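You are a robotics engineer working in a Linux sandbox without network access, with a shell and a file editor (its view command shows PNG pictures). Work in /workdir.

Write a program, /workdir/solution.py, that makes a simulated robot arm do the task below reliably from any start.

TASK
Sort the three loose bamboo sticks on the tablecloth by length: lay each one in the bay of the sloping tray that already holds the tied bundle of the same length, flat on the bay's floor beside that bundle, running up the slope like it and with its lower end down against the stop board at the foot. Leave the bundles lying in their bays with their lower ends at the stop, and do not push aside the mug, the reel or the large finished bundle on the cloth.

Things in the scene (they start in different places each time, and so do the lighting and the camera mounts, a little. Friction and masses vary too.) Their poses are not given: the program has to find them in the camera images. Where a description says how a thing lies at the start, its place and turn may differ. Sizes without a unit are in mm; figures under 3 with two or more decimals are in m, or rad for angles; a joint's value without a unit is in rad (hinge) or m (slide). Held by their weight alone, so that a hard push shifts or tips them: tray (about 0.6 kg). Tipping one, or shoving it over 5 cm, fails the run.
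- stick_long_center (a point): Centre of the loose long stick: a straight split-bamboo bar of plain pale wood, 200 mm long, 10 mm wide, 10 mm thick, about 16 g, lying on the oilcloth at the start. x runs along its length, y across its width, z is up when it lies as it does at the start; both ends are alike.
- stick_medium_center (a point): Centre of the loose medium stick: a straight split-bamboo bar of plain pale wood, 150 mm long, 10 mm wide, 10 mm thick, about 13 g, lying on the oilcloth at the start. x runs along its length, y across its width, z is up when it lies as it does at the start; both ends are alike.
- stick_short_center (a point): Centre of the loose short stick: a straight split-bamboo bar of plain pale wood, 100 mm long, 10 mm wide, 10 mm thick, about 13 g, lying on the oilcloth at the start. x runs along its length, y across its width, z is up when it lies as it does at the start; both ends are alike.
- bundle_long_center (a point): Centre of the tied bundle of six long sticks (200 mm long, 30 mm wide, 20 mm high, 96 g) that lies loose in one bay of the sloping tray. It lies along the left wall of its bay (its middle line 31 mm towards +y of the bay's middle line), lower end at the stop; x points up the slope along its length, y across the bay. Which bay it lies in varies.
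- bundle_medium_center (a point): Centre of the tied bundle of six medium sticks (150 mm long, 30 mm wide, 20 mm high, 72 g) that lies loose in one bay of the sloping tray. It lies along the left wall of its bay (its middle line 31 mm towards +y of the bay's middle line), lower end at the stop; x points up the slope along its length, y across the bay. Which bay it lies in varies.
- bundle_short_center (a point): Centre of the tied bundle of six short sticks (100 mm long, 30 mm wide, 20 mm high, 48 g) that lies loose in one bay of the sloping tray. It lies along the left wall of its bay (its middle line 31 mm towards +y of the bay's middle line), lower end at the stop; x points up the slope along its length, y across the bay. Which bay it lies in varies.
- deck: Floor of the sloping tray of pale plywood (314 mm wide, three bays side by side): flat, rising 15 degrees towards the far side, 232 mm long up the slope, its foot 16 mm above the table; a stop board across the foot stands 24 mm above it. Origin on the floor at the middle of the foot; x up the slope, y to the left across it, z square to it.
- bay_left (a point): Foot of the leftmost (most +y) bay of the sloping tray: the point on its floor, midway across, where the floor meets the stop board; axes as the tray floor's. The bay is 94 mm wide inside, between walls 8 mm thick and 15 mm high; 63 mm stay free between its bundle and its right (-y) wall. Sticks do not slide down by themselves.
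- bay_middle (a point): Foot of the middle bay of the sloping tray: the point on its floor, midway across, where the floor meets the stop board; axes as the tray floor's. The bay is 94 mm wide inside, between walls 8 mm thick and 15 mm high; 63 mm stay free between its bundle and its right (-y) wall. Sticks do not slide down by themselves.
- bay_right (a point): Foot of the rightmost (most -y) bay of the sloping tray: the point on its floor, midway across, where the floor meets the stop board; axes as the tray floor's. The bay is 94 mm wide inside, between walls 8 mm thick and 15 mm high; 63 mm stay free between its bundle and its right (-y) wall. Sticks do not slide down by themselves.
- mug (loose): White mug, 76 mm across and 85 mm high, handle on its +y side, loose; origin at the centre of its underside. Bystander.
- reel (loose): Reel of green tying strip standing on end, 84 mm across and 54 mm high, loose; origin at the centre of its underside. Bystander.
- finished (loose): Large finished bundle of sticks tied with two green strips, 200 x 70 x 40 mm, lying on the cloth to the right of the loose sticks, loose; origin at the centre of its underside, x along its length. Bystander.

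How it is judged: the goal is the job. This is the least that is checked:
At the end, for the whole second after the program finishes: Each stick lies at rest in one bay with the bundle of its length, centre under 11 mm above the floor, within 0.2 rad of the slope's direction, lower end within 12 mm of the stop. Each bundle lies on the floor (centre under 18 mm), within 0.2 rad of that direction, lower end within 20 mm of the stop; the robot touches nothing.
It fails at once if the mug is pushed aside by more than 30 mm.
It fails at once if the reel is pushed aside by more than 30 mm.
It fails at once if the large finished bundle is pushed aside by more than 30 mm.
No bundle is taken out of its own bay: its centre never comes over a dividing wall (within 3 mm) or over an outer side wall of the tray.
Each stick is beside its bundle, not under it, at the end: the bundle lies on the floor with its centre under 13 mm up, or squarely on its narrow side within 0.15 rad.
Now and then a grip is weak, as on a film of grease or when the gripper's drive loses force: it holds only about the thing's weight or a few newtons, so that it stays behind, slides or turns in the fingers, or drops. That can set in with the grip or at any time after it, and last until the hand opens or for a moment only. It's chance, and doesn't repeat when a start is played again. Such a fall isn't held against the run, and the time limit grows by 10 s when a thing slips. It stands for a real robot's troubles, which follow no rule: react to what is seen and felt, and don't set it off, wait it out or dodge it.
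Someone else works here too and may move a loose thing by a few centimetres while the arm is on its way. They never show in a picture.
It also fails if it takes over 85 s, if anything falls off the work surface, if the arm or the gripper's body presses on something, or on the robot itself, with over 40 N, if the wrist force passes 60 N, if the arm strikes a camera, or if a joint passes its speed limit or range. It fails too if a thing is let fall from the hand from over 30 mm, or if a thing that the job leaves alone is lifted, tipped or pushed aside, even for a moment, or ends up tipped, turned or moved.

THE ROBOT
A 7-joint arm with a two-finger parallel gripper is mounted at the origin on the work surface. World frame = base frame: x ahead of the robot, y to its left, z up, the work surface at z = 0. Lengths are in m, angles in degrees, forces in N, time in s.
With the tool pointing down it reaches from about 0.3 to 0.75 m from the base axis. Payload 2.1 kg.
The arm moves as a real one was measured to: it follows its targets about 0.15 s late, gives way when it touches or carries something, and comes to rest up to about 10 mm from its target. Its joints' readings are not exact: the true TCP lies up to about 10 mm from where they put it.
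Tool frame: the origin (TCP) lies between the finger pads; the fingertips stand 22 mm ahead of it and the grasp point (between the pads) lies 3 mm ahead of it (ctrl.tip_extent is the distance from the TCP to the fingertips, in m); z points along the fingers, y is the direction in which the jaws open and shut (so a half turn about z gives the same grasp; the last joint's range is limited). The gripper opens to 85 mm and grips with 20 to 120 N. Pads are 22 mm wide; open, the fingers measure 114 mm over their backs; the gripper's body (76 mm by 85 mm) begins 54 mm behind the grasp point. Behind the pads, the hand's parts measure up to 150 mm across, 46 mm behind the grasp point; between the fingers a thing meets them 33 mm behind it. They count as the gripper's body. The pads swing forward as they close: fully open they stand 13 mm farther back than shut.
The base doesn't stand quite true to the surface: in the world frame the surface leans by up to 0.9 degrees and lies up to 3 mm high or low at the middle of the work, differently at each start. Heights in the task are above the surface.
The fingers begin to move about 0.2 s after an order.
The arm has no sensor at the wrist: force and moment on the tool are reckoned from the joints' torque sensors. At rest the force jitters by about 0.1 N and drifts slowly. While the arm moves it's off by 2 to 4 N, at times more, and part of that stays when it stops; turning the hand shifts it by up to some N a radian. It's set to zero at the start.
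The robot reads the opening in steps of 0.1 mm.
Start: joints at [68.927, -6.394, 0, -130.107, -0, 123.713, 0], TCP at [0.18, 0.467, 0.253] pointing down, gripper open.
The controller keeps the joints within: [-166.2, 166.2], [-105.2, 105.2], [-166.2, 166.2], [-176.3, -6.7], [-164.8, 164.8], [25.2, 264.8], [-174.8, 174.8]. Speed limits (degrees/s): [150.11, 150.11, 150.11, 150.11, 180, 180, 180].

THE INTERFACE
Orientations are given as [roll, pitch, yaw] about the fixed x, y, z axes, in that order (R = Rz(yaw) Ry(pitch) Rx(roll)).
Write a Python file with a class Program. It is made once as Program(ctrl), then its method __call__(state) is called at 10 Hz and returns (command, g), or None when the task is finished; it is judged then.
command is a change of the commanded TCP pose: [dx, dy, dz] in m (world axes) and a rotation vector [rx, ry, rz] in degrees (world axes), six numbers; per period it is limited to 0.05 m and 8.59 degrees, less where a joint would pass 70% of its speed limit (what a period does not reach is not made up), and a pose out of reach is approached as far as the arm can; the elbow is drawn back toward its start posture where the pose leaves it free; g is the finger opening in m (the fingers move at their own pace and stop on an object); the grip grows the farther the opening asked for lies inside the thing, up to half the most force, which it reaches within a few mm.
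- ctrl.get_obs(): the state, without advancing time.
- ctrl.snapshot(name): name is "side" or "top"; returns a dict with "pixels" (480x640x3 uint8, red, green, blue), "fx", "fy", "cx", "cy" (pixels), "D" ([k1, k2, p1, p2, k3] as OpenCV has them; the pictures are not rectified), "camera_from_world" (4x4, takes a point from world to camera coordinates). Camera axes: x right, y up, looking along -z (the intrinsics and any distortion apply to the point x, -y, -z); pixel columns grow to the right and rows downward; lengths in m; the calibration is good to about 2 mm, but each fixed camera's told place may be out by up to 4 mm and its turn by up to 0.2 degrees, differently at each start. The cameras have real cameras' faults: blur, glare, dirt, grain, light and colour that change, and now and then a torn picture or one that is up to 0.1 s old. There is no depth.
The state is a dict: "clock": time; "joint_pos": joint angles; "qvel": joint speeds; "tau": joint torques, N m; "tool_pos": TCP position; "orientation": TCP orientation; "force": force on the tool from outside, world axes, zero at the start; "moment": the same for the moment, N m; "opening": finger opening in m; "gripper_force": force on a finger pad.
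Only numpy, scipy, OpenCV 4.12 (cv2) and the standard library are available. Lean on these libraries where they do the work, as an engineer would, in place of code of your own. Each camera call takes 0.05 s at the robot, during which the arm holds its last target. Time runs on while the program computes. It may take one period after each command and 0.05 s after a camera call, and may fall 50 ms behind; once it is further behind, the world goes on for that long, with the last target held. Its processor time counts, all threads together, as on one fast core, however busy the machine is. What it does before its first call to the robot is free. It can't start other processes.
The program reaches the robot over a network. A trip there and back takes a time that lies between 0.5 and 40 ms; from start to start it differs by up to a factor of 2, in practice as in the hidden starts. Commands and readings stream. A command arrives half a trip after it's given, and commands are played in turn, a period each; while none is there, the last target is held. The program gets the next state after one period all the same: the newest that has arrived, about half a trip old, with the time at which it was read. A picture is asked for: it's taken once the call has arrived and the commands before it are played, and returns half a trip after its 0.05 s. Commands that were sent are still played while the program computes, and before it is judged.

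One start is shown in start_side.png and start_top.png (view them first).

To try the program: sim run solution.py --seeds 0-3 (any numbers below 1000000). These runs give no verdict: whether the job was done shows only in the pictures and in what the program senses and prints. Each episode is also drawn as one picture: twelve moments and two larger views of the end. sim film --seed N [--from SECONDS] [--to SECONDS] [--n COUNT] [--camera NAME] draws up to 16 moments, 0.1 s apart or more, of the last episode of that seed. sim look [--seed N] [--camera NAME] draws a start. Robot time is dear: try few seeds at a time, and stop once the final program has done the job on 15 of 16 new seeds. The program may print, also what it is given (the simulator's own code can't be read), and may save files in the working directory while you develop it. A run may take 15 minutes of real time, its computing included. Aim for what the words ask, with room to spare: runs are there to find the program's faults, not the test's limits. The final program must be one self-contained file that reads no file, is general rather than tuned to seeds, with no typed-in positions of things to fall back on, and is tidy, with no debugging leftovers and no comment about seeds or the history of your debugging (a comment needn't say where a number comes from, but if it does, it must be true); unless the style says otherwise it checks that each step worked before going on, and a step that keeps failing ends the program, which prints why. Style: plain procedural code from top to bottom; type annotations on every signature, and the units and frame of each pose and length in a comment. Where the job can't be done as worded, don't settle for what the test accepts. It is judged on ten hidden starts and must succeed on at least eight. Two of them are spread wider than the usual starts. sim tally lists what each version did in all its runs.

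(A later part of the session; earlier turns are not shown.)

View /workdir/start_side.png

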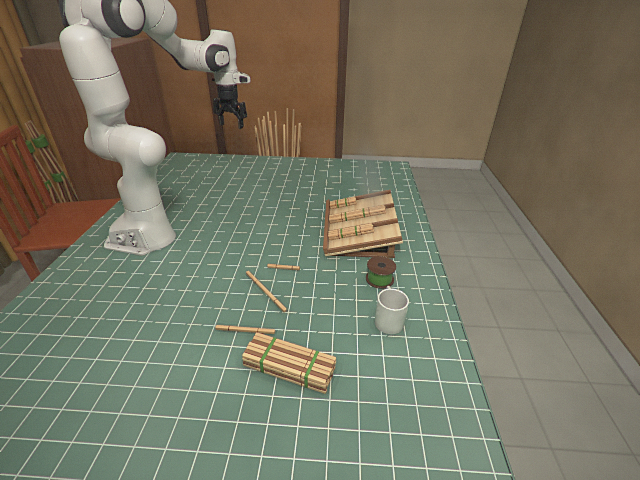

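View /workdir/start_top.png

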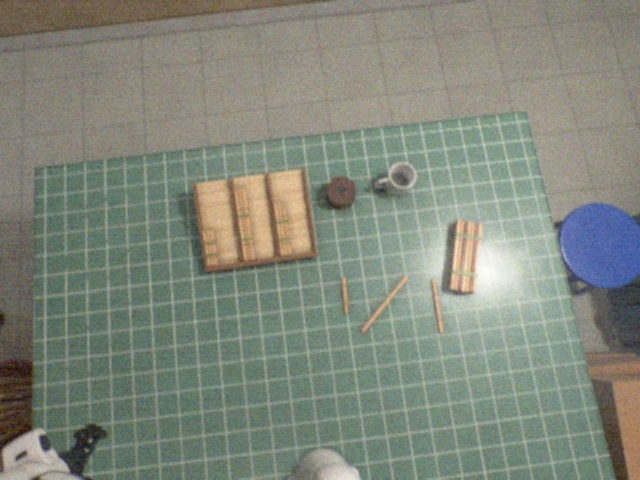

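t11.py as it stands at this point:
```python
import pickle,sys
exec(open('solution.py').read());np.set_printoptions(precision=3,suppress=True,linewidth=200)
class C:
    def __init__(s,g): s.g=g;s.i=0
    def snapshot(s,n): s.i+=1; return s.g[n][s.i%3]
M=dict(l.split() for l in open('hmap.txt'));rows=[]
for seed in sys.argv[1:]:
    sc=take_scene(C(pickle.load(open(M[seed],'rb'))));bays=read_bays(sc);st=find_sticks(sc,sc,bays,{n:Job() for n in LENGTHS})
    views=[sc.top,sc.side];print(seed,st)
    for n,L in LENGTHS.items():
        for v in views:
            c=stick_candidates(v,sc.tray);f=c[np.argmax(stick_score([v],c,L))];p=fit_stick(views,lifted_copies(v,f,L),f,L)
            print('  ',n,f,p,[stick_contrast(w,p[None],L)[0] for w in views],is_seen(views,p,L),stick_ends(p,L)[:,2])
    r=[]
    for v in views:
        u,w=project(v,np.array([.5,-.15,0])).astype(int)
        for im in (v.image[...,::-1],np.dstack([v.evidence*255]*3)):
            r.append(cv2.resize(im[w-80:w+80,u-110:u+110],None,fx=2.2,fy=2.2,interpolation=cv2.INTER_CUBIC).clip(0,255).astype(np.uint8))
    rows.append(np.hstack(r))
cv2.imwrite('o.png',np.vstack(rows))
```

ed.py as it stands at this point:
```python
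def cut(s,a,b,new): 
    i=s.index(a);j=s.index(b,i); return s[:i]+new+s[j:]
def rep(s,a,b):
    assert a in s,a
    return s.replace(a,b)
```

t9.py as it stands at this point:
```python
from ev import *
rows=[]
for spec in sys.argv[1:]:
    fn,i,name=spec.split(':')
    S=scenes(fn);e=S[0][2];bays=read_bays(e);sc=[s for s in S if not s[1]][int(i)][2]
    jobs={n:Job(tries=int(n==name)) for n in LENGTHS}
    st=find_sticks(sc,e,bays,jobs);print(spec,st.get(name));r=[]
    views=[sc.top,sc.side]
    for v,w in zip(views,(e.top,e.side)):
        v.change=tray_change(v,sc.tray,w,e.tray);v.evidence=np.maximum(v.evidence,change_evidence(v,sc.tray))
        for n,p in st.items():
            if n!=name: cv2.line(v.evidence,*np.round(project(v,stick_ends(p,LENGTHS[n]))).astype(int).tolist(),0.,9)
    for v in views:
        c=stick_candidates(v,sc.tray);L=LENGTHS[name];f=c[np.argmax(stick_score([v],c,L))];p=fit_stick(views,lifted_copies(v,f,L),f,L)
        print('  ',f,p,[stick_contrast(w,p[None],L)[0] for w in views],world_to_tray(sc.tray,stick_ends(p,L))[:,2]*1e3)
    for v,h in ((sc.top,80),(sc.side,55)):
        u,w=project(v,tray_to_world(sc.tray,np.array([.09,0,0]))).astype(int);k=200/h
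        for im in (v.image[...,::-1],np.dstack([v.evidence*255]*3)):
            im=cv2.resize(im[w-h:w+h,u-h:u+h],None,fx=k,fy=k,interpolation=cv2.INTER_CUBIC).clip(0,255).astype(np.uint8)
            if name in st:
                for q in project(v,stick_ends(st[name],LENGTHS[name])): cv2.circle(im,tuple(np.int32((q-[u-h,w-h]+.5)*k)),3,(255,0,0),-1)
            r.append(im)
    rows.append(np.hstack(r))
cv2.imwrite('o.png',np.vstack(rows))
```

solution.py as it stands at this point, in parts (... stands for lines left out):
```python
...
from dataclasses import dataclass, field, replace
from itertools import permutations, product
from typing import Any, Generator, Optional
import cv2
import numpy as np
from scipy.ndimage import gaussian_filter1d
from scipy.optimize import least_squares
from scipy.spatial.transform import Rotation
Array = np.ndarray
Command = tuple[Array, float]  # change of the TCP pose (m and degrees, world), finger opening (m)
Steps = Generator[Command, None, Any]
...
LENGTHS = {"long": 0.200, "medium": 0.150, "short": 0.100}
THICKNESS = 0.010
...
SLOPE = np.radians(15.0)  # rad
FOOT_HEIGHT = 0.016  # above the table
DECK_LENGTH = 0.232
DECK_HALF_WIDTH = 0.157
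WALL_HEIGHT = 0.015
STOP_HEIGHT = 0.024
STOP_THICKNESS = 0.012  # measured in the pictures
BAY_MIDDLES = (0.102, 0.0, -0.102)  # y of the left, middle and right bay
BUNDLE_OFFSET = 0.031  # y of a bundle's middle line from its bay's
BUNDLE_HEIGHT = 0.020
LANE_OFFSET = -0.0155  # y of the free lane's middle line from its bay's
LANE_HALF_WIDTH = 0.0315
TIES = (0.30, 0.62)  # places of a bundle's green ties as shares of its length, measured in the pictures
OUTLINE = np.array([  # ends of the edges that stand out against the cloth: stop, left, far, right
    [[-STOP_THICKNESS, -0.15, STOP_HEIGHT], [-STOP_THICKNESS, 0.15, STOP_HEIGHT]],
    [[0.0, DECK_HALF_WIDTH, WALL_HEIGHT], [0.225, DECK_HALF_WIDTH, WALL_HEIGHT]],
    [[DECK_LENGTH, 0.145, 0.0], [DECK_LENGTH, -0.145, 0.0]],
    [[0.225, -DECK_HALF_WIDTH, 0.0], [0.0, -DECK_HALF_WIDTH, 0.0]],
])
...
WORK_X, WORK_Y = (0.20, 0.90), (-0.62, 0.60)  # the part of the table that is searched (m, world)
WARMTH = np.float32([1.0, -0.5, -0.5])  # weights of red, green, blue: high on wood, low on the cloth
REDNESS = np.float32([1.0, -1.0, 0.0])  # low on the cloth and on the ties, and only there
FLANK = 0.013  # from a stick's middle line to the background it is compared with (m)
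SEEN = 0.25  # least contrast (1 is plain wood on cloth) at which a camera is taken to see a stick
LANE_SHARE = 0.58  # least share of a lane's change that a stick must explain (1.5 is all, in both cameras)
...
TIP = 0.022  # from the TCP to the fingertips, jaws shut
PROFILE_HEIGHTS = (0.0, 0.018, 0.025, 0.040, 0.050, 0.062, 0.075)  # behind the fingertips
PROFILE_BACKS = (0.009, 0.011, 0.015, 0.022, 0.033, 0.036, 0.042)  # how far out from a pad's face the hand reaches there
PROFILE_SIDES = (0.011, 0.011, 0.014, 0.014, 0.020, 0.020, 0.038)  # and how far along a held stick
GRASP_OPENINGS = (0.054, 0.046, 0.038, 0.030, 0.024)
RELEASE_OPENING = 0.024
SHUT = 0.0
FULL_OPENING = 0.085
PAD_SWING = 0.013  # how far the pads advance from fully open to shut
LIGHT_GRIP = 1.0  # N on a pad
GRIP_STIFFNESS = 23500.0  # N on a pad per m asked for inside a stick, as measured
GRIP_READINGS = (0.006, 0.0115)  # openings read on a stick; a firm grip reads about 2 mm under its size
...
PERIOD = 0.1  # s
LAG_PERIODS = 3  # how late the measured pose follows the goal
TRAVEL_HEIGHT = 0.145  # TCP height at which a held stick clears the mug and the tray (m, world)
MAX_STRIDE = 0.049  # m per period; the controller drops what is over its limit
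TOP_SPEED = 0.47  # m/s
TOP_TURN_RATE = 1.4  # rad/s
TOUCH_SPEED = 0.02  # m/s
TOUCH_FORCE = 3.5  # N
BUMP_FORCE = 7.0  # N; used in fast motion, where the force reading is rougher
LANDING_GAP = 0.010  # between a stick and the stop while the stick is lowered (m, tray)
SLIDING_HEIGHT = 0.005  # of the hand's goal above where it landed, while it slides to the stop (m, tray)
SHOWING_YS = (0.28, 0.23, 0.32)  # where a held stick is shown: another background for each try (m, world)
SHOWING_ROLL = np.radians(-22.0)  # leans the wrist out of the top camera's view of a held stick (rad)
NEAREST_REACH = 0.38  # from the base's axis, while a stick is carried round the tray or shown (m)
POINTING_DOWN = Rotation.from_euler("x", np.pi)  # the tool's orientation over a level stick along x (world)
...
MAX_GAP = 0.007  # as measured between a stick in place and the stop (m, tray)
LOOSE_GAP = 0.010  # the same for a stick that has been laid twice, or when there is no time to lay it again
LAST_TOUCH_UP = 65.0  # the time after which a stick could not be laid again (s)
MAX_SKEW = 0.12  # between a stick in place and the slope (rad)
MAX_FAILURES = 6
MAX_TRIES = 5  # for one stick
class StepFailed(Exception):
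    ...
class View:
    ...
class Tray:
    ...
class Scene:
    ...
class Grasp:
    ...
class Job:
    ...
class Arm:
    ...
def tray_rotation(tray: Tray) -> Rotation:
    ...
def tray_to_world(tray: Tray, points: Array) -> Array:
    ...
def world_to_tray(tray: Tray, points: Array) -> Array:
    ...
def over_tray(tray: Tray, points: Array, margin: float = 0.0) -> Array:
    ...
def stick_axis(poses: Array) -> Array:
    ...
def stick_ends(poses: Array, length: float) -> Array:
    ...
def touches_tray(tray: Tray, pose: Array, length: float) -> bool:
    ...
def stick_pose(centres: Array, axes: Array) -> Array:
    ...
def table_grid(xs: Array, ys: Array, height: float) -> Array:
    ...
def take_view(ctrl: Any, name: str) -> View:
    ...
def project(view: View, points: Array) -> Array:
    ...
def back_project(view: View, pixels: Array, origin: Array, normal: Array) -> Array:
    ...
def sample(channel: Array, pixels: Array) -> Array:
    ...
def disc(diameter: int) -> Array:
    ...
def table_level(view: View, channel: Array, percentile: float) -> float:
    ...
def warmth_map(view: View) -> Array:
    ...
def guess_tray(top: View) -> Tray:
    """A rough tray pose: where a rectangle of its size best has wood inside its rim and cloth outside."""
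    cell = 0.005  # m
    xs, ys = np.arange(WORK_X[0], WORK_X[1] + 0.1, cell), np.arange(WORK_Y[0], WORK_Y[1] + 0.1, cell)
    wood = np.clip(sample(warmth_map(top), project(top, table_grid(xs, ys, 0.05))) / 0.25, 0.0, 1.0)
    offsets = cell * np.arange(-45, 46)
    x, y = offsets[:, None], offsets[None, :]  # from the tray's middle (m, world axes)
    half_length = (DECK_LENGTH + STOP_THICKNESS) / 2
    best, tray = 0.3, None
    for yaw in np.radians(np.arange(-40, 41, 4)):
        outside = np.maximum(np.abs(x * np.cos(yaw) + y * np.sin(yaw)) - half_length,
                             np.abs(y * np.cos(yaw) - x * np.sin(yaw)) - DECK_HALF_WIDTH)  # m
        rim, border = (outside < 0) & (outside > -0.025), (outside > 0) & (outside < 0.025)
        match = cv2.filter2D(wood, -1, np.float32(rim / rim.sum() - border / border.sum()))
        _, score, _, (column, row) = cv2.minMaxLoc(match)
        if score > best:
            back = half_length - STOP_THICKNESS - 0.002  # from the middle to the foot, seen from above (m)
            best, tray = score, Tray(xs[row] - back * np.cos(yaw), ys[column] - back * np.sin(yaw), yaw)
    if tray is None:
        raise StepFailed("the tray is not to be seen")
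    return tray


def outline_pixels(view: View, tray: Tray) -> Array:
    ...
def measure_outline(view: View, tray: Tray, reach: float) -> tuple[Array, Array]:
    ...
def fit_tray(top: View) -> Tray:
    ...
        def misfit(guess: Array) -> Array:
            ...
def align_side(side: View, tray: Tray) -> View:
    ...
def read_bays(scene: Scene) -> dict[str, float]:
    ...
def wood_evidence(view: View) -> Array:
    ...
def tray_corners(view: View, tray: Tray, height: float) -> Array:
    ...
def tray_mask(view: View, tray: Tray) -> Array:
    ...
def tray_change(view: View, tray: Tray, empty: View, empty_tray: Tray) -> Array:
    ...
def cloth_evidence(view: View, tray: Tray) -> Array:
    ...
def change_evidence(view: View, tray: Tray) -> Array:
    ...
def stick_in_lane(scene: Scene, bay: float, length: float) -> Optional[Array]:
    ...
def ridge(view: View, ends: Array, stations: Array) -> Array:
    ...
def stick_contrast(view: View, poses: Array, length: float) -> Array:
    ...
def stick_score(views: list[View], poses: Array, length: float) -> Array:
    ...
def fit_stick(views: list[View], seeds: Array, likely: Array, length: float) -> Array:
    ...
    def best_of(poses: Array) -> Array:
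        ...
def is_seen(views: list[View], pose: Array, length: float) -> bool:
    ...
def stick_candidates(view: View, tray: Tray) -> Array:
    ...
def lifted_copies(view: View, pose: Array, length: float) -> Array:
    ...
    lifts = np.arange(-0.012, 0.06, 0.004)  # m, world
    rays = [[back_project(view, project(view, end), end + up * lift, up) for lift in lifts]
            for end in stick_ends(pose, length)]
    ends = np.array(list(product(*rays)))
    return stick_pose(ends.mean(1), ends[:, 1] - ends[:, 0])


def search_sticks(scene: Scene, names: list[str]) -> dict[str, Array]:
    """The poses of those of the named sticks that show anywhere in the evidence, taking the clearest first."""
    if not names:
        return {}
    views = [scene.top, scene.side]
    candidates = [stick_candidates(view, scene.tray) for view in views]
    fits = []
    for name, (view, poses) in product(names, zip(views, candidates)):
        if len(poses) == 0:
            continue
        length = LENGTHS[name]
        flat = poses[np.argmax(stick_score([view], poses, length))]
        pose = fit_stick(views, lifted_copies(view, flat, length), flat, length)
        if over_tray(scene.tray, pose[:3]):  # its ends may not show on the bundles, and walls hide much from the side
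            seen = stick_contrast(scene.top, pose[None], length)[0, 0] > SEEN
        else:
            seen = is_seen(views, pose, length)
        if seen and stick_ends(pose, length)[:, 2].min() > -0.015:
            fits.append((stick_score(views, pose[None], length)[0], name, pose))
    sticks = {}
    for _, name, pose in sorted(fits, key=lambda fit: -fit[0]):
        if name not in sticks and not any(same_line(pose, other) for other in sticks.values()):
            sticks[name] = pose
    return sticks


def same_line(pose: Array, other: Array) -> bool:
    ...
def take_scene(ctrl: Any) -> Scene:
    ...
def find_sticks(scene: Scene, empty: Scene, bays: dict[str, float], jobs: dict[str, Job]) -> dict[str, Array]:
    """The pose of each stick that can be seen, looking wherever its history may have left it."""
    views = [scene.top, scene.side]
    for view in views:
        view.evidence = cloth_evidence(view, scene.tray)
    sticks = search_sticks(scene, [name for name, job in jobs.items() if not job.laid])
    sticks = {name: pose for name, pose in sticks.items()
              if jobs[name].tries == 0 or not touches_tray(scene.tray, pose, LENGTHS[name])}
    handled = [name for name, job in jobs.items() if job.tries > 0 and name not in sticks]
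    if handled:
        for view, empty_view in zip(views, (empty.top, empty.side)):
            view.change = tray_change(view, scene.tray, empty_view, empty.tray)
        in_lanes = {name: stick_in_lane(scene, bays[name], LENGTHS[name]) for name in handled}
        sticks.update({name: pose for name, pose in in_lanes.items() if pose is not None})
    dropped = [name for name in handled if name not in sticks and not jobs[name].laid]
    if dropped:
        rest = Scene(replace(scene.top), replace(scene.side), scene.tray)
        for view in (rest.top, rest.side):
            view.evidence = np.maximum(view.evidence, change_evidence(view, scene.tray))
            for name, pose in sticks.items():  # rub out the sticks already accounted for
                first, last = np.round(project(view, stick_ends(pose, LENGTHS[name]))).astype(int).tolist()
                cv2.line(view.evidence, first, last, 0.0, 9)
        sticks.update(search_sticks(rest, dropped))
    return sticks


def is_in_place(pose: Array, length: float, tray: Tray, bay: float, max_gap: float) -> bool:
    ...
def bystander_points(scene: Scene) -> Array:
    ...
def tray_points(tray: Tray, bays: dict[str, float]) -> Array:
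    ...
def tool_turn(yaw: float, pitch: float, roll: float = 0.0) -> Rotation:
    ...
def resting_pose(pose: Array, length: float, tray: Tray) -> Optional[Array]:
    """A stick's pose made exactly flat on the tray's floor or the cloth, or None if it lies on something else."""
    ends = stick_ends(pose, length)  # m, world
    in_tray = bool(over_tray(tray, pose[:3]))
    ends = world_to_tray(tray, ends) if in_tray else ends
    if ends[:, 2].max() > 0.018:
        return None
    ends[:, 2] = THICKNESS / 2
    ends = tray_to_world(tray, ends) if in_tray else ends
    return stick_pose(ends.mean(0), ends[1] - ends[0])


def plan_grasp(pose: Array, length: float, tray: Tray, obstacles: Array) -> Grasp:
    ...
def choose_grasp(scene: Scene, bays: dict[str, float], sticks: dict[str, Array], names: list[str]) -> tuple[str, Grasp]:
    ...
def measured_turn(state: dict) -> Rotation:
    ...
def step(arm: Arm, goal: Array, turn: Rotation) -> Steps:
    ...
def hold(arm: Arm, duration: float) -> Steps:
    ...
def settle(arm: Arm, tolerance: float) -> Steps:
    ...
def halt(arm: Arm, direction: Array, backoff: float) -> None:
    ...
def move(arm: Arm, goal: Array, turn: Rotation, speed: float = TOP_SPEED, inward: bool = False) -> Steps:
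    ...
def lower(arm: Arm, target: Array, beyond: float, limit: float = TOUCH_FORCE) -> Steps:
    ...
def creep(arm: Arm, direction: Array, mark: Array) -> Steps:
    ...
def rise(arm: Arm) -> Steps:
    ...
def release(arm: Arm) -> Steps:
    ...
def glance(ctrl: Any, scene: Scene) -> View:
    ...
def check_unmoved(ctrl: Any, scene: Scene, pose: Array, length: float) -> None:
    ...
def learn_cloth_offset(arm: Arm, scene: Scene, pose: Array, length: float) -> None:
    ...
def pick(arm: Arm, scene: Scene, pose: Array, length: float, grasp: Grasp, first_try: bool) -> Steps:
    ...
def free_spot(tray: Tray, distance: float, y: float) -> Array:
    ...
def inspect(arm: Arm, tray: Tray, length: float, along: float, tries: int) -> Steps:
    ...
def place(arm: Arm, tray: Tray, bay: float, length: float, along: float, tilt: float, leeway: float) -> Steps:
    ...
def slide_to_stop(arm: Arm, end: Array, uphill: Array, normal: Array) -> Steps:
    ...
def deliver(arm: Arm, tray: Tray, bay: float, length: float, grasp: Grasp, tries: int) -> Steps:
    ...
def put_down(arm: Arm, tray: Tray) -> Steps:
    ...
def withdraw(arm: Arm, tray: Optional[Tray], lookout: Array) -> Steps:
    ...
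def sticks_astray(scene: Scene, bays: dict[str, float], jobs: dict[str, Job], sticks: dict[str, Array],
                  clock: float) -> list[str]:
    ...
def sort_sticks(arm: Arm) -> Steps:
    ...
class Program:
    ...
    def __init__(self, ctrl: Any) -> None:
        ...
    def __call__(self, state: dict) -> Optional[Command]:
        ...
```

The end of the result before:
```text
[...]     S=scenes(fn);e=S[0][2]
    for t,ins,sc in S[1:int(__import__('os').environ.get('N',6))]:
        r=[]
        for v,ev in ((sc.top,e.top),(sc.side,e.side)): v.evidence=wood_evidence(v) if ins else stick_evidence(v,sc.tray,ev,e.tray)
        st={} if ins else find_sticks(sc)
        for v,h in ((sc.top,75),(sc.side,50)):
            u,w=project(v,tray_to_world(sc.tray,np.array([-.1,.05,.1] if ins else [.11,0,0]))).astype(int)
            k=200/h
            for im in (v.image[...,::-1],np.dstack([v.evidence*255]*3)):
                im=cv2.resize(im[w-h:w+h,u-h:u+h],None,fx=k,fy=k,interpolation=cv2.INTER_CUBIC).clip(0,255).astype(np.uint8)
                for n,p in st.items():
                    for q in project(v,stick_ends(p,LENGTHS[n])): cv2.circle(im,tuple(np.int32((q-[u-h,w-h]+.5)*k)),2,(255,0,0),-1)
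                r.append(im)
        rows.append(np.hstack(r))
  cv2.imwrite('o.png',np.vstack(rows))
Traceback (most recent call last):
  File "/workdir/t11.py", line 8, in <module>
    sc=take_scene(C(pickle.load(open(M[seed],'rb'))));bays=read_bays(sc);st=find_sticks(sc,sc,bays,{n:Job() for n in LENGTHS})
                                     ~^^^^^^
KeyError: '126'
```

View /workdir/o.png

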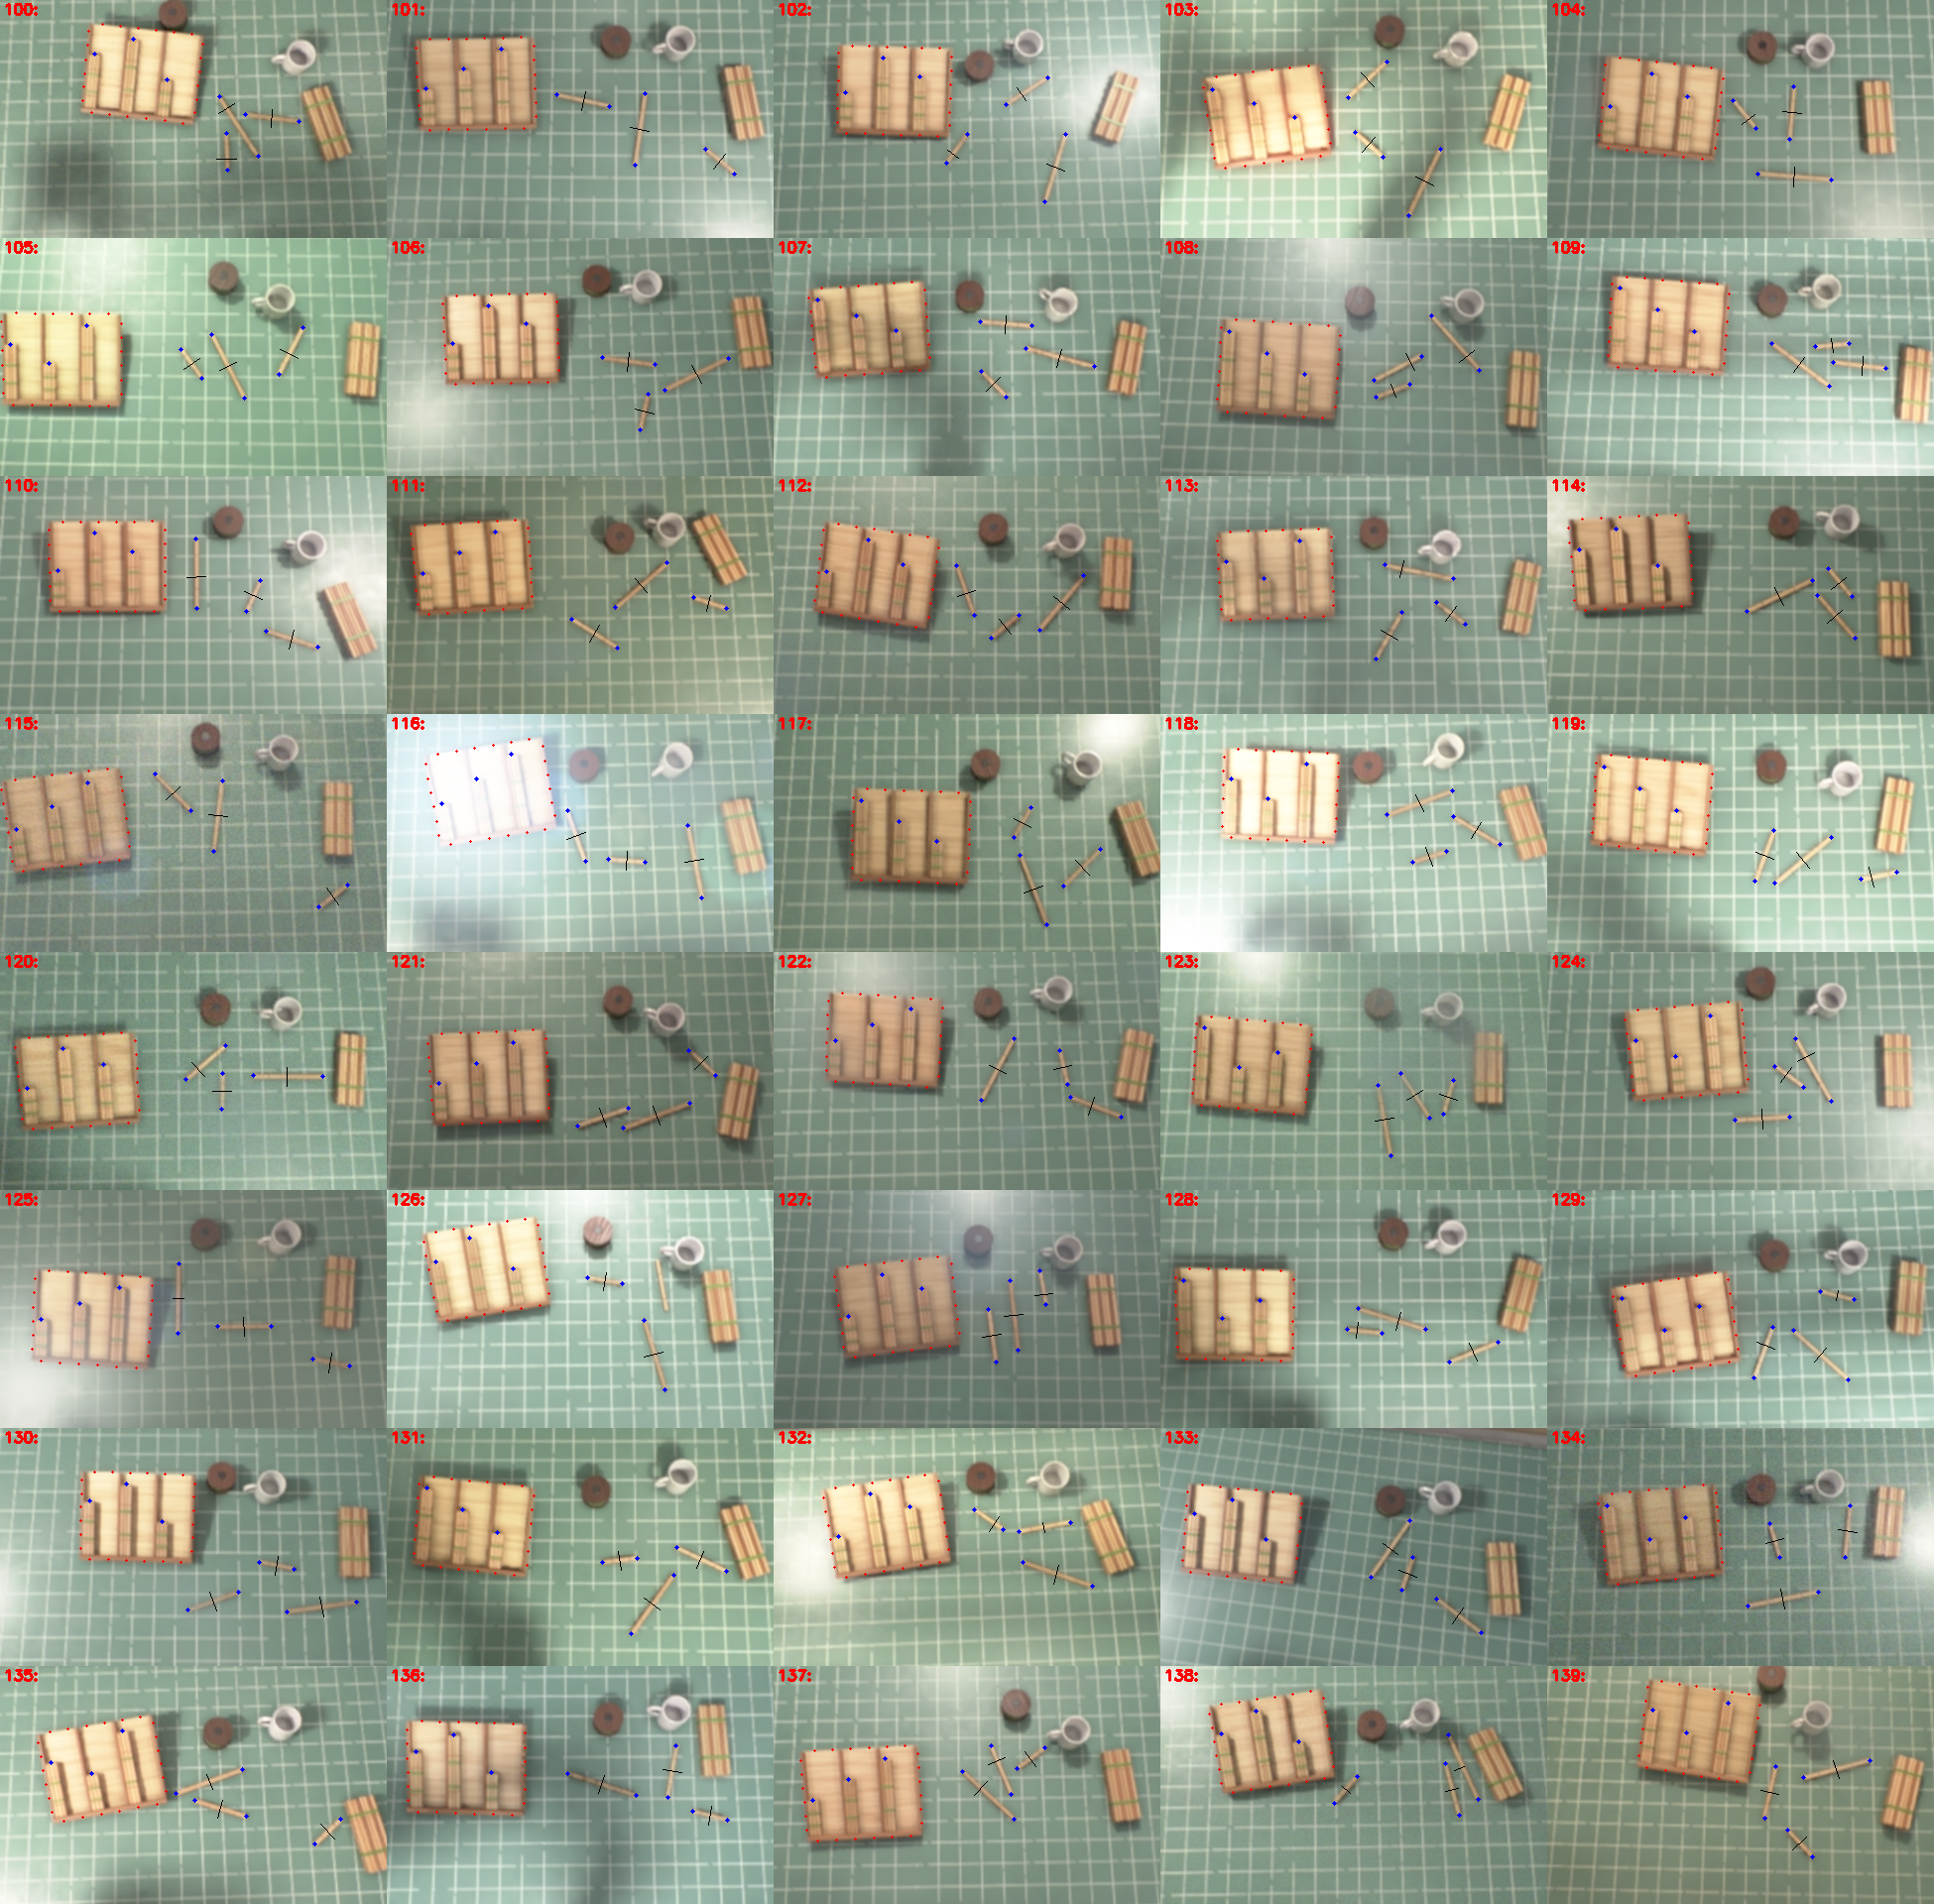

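```bash
cd /workdir && sed -i "s/M\[seed\]/M[seed+':']/" t11.py && python3 t11.py 126 109 135
```

View /workdir/o.png

```text
126 {'long': array([ 0.408, -0.244,  0.014,  0.257,  0.   ]), 'short': array([ 0.619, -0.11 ,  0.013,  1.396,  0.03 ])}
   long [ 0.407 -0.247  0.005  0.262  0.   ] [ 0.408 -0.244  0.014  0.258 -0.   ] [array([0.891, 0.568, 0.583], dtype=float32), array([0.999, 0.877, 0.948], dtype=float32)] True [0.014 0.014]
   long [ 0.407 -0.235  0.005  0.262  0.   ] [ 0.408 -0.244  0.014  0.257  0.   ] [array([0.893, 0.573, 0.578], dtype=float32), array([0.999, 0.902, 0.929], dtype=float32)] True [0.014 0.014]
   medium [ 0.385 -0.251  0.005  0.262  0.   ] [ 0.384 -0.25   0.014  0.255  0.   ] [array([ 0.89 ,  0.581, -0.013], dtype=float32), array([0.996, 0.911, 0.002], dtype=float32)] False [0.014 0.014]
   medium [ 0.431 -0.226  0.005  0.227  0.   ] [ 0.432 -0.237  0.014  0.249 -0.   ] [array([0.89 , 0.011, 0.583], dtype=float32), array([0.995, 0.005, 0.957], dtype=float32)] False [0.015 0.014]
   short [ 0.621 -0.109  0.005  1.396  0.   ] [ 0.62  -0.109  0.011  1.395  0.03 ] [array([0.75 , 0.536, 0.479], dtype=float32), array([0.999, 0.786, 0.84 ], dtype=float32)] True [0.01  0.013]
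   short [ 0.619 -0.102  0.005  1.396  0.   ] [ 0.619 -0.11   0.013  1.396  0.03 ] [array([0.754, 0.543, 0.496], dtype=float32), array([1.   , 0.795, 0.841], dtype=float32)] True [0.011 0.014]
109 {'short': array([ 0.587, -0.316,  0.018, -1.449, -0.05 ]), 'long': array([ 0.53 , -0.225,  0.015,  0.944,  0.01 ]), 'medium': array([ 0.532, -0.392,  0.02 ,  1.475,  0.02 ])}
   long [ 0.532 -0.227  0.005  0.96   0.   ] [ 0.53  -0.225  0.015  0.945  0.01 ] [array([0.87 , 0.549, 0.652], dtype=float32), array([0.979, 0.898, 0.868], dtype=float32)] True [0.014 0.016]
   long [ 0.527 -0.212  0.005  0.925  0.   ] [ 0.53  -0.225  0.015  0.944  0.01 ] [array([0.87 , 0.549, 0.653], dtype=float32), array([0.98 , 0.903, 0.865], dtype=float32)] True [0.014 0.016]
   medium [ 0.534 -0.398  0.005  1.484  0.   ] [ 0.532 -0.392  0.019  1.477  0.02 ] [array([0.857, 0.626, 0.62 ], dtype=float32), array([0.934, 0.801, 0.927], dtype=float32)] True [0.018 0.021]
   medium [ 0.532 -0.381  0.005  1.449  0.   ] [ 0.532 -0.392  0.02   1.475  0.02 ] [array([0.856, 0.628, 0.623], dtype=float32), array([0.934, 0.791, 0.937], dtype=float32)] True [0.019 0.021]
   short [ 0.589 -0.319  0.005 -1.449  0.   ] [ 0.587 -0.316  0.018 -1.449 -0.05 ] [array([0.873, 0.632, 0.642], dtype=float32), array([0.973, 0.882, 0.861], dtype=float32)] True [0.021 0.016]
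   short [ 0.588 -0.305  0.005 -1.518  0.   ] [ 0.587 -0.316  0.019 -1.448 -0.05 ] [array([0.872, 0.629, 0.64 ], dtype=float32), array([0.974, 0.881, 0.862], dtype=float32)] True [0.021 0.016]
135 {'long': array([ 0.575, -0.09 ,  0.016, -1.252, -0.005]), 'short': array([ 0.423, -0.409,  0.023, -0.863,  0.067]), 'medium': array([ 0.497, -0.116,  0.015,  1.24 , -0.02 ])}
   long [ 0.576 -0.09   0.005 -1.257  0.   ] [ 0.574 -0.089  0.015 -1.254 -0.005] [array([0.876, 0.622, 0.651], dtype=float32), array([0.995, 0.854, 0.795], dtype=float32)] True [0.016 0.014]
   long [ 0.574 -0.075  0.005 -1.257  0.   ] [ 0.575 -0.09   0.016 -1.252 -0.005] [array([0.871, 0.622, 0.658], dtype=float32), array([0.996, 0.858, 0.797], dtype=float32)] True [0.016 0.015]
   medium [ 0.499 -0.115  0.005  1.257  0.   ] [ 0.497 -0.116  0.015  1.24  -0.02 ] [array([0.892, 0.708, 0.699], dtype=float32), array([0.856, 0.508, 0.788], dtype=float32)] True [0.017 0.014]
   medium [ 0.496 -0.105  0.005  1.222  0.   ] [ 0.497 -0.116  0.016  1.236 -0.013] [array([0.883, 0.711, 0.71 ], dtype=float32), array([0.855, 0.506, 0.799], dtype=float32)] True [0.016 0.015]
   short [ 0.424 -0.414  0.005 -0.873  0.   ] [ 0.423 -0.408  0.021 -0.868  0.073] [array([0.847, 0.639, 0.723], dtype=float32), array([0.952, 0.696, 0.783], dtype=float32)] True [0.018 0.025]
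   short [ 0.419 -0.396  0.005 -0.838  0.   ] [ 0.423 -0.409  0.023 -0.863  0.067] [array([0.854, 0.638, 0.721], dtype=float32), array([0.949, 0.712, 0.774], dtype=float32)] True [0.019 0.026]
```

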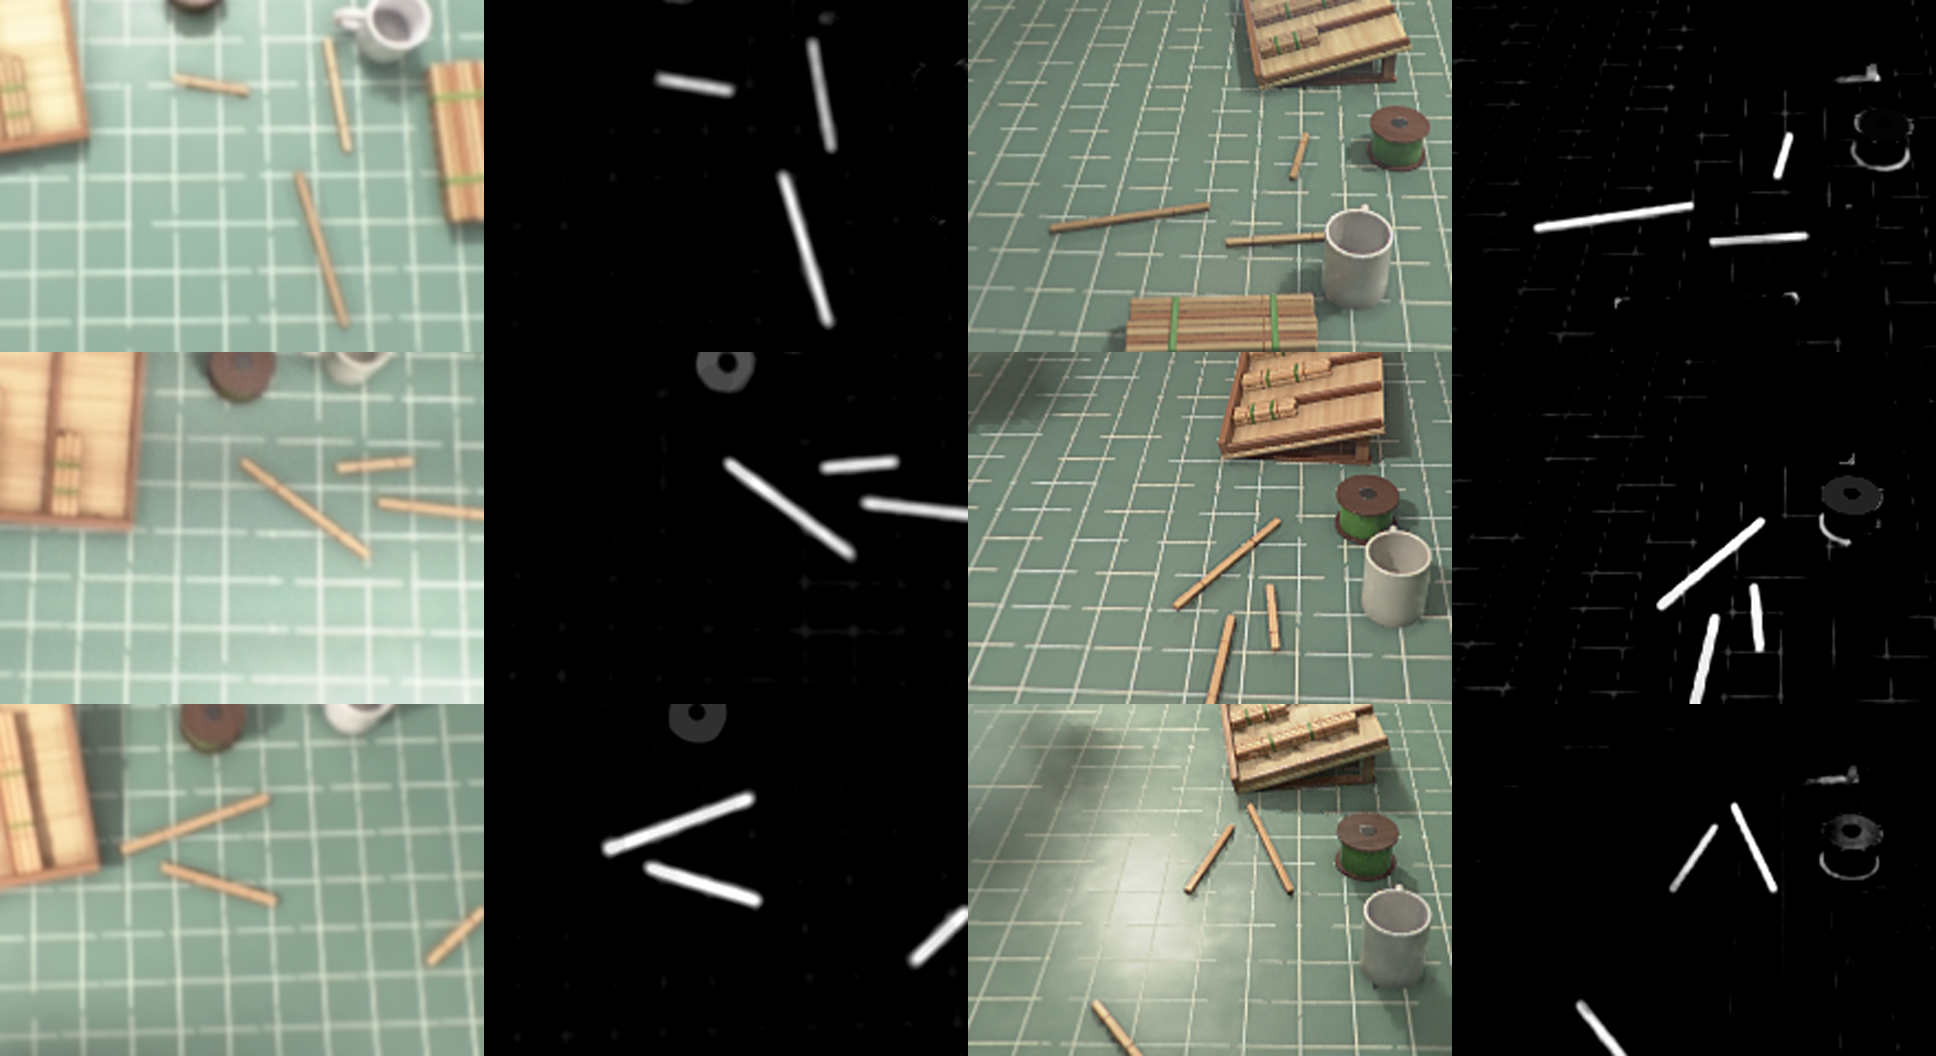

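```bash
cd /workdir && cat > e.py <<'E'
from ed import *
s=open('solution.py').read()
s=cut(s,'def search_sticks(','    candidates = [stick_candidates','''def rubbed_out(view: View, sticks: dict[str, Array]) -> View:
    """A copy of a view without the evidence of the sticks with these poses."""
    evidence = view.evidence.copy()
    for name, pose in sticks.items():
        first, last = np.round(project(view, stick_ends(pose, LENGTHS[name]))).astype(int).tolist()
        cv2.line(evidence, first, last, 0.0, 9)
    return replace(view, evidence=evidence)


def search_sticks(scene: Scene, names: list[str], known: dict[str, Array]) -> dict[str, Array]:
    """The poses of those of the named sticks that show in the evidence apart from the known ones, clearest first."""
    if not names:
        return {}
    views = [rubbed_out(scene.top, known), rubbed_out(scene.side, known)]
''')
s=rep(s,"seen = stick_contrast(scene.top, pose[None]","seen = stick_contrast(views[0], pose[None]")
s=rep(s,'''            sticks[name] = pose
    return sticks
''','''            sticks[name] = pose
    if sticks:  # a part of a clear stick may have outscored a faint one
        sticks.update(search_sticks(scene, [name for name in names if name not in sticks], {**known, **sticks}))
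    return sticks
''')
s=cut(s,"    sticks = search_sticks(scene, [name for name, job","    handled =",'''    sticks = search_sticks(scene, [name for name, job in jobs.items() if not job.laid], {})
    for name, pose in list(sticks.items()):
        clear = is_seen([scene.top], pose, LENGTHS[name]) and not touches_tray(scene.tray, pose, LENGTHS[name])
        if jobs[name].tries > 0 and not clear:  # part of it may lie on the tray, which this evidence leaves out
            del sticks[name]
''')
s=cut(s,"        rest = Scene(replace","    return sticks\n\n\ndef is_in_place",'''        top, side = (replace(view, evidence=np.maximum(view.evidence, change_evidence(view, scene.tray)))
                     for view in views)
        sticks.update(search_sticks(Scene(top, side, scene.tray), dropped, sticks))
''')
s=rep(s,"    if ends[:, 2].max() > 0.018:\n","    if ends[:, 2].max() > (0.018 if in_tray else 0.035) or np.ptp(ends[:, 2]) > 0.016:  # heights are best by the tray\n")
s=rep(s,"best, tray = 0.3, None","best, tray = 0.15, None")
open('solution.py','w').write(s)
E
python3 e.py; sed -i "s/'flat',all/'z',np.round([p[2]*1e3 for p in st.values()]),'flat',all/" t10.py; python3 t10.py; ls data/*.pkl | grep r_; python3 t9.py data/r_438_270.pkl:1:short data/r_438_270.pkl:1:medium data/r_438_270.pkl:1:long | grep pkl
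```

```text
100: [ 0.58  0.1  -0.14] {'match': 0.64, 'res': 0.32, 'blur': 0.48, 'bay': 28.14} 3 merit [19, 14, 22] z [10. 10. 12.] flat True minc [0.9  0.99]
101: [0.52 0.26 0.03] {'match': 0.64, 'res': 0.12, 'blur': 0.25, 'bay': 25.53} 3 merit [22, 22, 22] z [8. 6. 7.] flat True minc [0.89 0.99]
102: [ 0.54  0.16 -0.06] {'match': 0.63, 'res': 0.12, 'blur': 0.67, 'bay': 22.43} 3 merit [8, 22, 12] z [ 2. -2. -2.] flat True minc [0.78 0.95]
103: [0.44 0.18 0.11] {'match': 0.48, 'res': 0.25, 'blur': 0.57, 'bay': 23.04} 3 merit [22, 22, 22] z [3. 5. 4.] flat True minc [0.78 0.94]
104: [ 0.47  0.18 -0.11] {'match': 0.66, 'res': 0.07, 'blur': 0.32, 'bay': 23.38} 3 merit [22, 15, 22] z [-3.  1.  0.] flat True minc [0.85 0.3 ]
105: [ 0.44  0.33 -0.  ] {'match': 0.65, 'res': 0.22, 'blur': 0.34, 'bay': 25.71} 3 merit [22, 22, 20] z [6. 4. 3.] flat True minc [0.85 0.92]
106: [ 0.5   0.19 -0.02] {'match': 0.64, 'res': 0.13, 'blur': 0.44, 'bay': 28.88} 3 merit [22, 22, 22] z [3. 4. 3.] flat True minc [0.87 0.8 ]
107: [0.51 0.2  0.07] {'match': 0.66, 'res': 0.3, 'blur': 0.01, 'bay': 29.81} 3 merit [22, 20, 22] z [12. 15. 10.] flat True minc [0.83 0.86]
108: [ 0.43  0.17 -0.04] {'match': 0.7, 'res': 0.26, 'blur': 0.17, 'bay': 28.5} 3 merit [15, 12, 16] z [5. 3. 5.] flat True minc [0.85 0.91]
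109: [ 0.52  0.15 -0.05] {'match': 0.66, 'res': 0.24, 'blur': 0.38, 'bay': 26.88} 3 merit [9, 19, 20] z [18. 15. 20.] flat True minc [0.86 0.93]
110: [0.53 0.22 0.  ] {'match': 0.62, 'res': 0.17, 'blur': 0.42, 'bay': 24.47} 3 merit [20, 22, 22] z [5. 2. 3.] flat True minc [0.76 0.99]
111: [0.54 0.24 0.05] {'match': 0.6, 'res': 0.05, 'blur': 0.44, 'bay': 25.78} 3 merit [22, 22, 16] z [10. 12. 13.] flat True minc [0.86 0.97]
112: [ 0.49  0.23 -0.14] {'match': 0.63, 'res': 0.2, 'blur': 0.06, 'bay': 28.63} 3 merit [20, 22, 22] z [7. 4. 8.] flat True minc [0.83 0.92]
113: [0.52 0.2  0.03] {'match': 0.67, 'res': 0.1, 'blur': 0.59, 'bay': 28.89} 3 merit [22, 22, 8] z [5. 5. 6.] flat True minc [0.85 0.99]
114: [0.51 0.25 0.07] {'match': 0.61, 'res': 0.38, 'blur': -0.32, 'bay': 32.97} 3 merit [22, 22, 22] z [15. 16. 14.] flat True minc [0.84 0.96]
115: [0.47 0.3  0.1 ] {'match': 0.71, 'res': 0.23, 'blur': 0.02, 'bay': 27.63} 3 merit [22, 22, 22] z [7. 6. 7.] flat True minc [0.84 0.93]
116: [0.55 0.19 0.13] {'match': 0.35, 'res': 0.14, 'blur': 0.79, 'bay': 27.63} 3 merit [22, 22, 22] z [4. 5. 6.] flat True minc [0.43 0.87]
117: [ 0.45  0.13 -0.05] {'match': 0.71, 'res': 0.08, 'blur': 0.47, 'bay': 26.31} 3 merit [22, 22, 22] z [-1.  1. -1.] flat True minc [0.85 0.93]
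118: [ 0.54  0.2  -0.09] {'match': 0.48, 'res': 0.3, 'blur': 1.3, 'bay': 28.06} 3 merit [22, 22, 22] z [ 3. -0.  2.] flat True minc [0.79 0.86]
119: [ 0.52  0.24 -0.11] {'match': 0.65, 'res': 0.26, 'blur': 0.62, 'bay': 27.76} 3 merit [22, 22, 19] z [3. 2. 1.] flat True minc [0.62 0.93]
120: [0.43 0.26 0.05] {'match': 0.71, 'res': 0.17, 'blur': 0.06, 'bay': 30.6} 3 merit [18, 22, 22] z [11. 13. 12.] flat True minc [0.64 0.97]
121: [0.45 0.2  0.02] {'match': 0.7, 'res': 0.14, 'blur': 0.23, 'bay': 28.37} 3 merit [22, 22, 22] z [5. 6. 5.] flat True minc [0.8  0.91]
122: [ 0.52  0.21 -0.09] {'match': 0.61, 'res': 0.13, 'blur': 0.06, 'bay': 30.89} 3 merit [22, 20, 22] z [ 8. 10.  9.] flat True minc [0.87 0.98]
123: [ 0.46  0.25 -0.09] {'match': 0.62, 'res': 0.21, 'blur': 0.35, 'bay': 28.36} 3 merit [22, 21, 22] z [4. 1. 4.] flat True minc [0.65 0.97]
124: [0.51 0.12 0.07] {'match': 0.71, 'res': 0.07, 'blur': 0.36, 'bay': 29.06} 3 merit [17, 22, 20] z [6. 8. 7.] flat True minc [0.89 0.97]
125: [ 0.41  0.26 -0.09] {'match': 0.73, 'res': 0.2, 'blur': 0.24, 'bay': 29.61} 3 merit [22, 9, 22] z [6. 8. 7.] flat True minc [0.73 0.82]
126: [0.54 0.2  0.15] {'match': 0.64, 'res': 0.4, 'blur': 0.4, 'bay': 26.77} 3 merit [22, 22, 18] z [14. 13. 14.] flat True minc [0.68 0.72]
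127: [0.47 0.13 0.12] {'match': 0.71, 'res': 0.15, 'blur': 0.25, 'bay': 28.26} 3 merit [22, 19, 22] z [5. 8. 5.] flat True minc [0.9  0.99]
128: [ 0.41  0.28 -0.02] {'match': 0.63, 'res': 0.21, 'blur': 0.65, 'bay': 25.92} 3 merit [14, 19, 22] z [5. 5. 7.] flat True minc [0.84 0.95]
129: [0.42 0.15 0.12] {'match': 0.51, 'res': 0.06, 'blur': 0.72, 'bay': 30.91} 3 merit [22, 8, 19] z [4. 5. 2.] flat True minc [0.8  0.98]
130: [ 0.55  0.12 -0.03] {'match': 0.62, 'res': 0.14, 'blur': 0.7, 'bay': 29.22} 3 merit [22, 22, 22] z [3. 5. 3.] flat True minc [0.6  0.71]
131: [ 0.48  0.28 -0.11] {'match': 0.65, 'res': 0.2, 'blur': 0.23, 'bay': 30.4} 3 merit [22, 22, 22] z [ 9.  8. 11.] flat True minc [0.83 0.84]
132: [0.54 0.18 0.11] {'match': 0.57, 'res': 0.36, 'blur': 0.65, 'bay': 29.99} 3 merit [22, 6, 9] z [12. 10. 12.] flat True minc [0.84 0.66]
133: [0.47 0.29 0.02] {'match': 0.69, 'res': 0.16, 'blur': 0.25, 'bay': 29.69} 3 merit [22, 22, 22] z [8. 7. 5.] flat True minc [0.85 0.59]
134: [0.48 0.16 0.08] {'match': 0.66, 'res': 0.14, 'blur': 0.34, 'bay': 26.81} 3 merit [22, 22, 21] z [3. 7. 2.] flat True minc [0.82 0.93]
135: [0.51 0.19 0.15] {'match': 0.64, 'res': 0.27, 'blur': 0.28, 'bay': 31.27} 3 merit [18, 19, 22] z [16. 23. 15.] flat True minc [0.85 0.86]
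136: [ 0.48  0.27 -0.04] {'match': 0.65, 'res': 0.07, 'blur': 0.66, 'bay': 28.24} 3 merit [22, 22, 22] z [3. 3. 0.] flat True minc [0.78 0.9 ]
137: [0.41 0.26 0.04] {'match': 0.69, 'res': 0.24, 'blur': 0.17, 'bay': 25.79} 3 merit [18, 18, 22] z [ 8.  7. 12.] flat True minc [0.84 0.99]
138: [0.57 0.16 0.13] {'match': 0.61, 'res': 0.11, 'blur': 0.2, 'bay': 28.71} 3 merit [13, 7, -1] z [10.  9. 12.] flat True minc [0.83 0.32]
139: [ 0.6   0.09 -0.13] {'match': 0.6, 'res': 0.05, 'blur': 0.29, 'bay': 28.04} 3 merit [18, 22, 22] z [7. 8. 8.] flat True minc [0.87 0.97]
data/r_438_270.pkl
data/r_503_179.pkl
data/r_511_260.pkl
data/r_584_161.pkl
data/r_438_270.pkl:1:short [0.39 0.25 0.02 0.45 0.35]
data/r_438_270.pkl:1:medium [ 0.45 -0.38  0.01 -1.53 -0.02]
data/r_438_270.pkl:1:long [ 0.51 -0.16  0.01  0.8   0.01]
```

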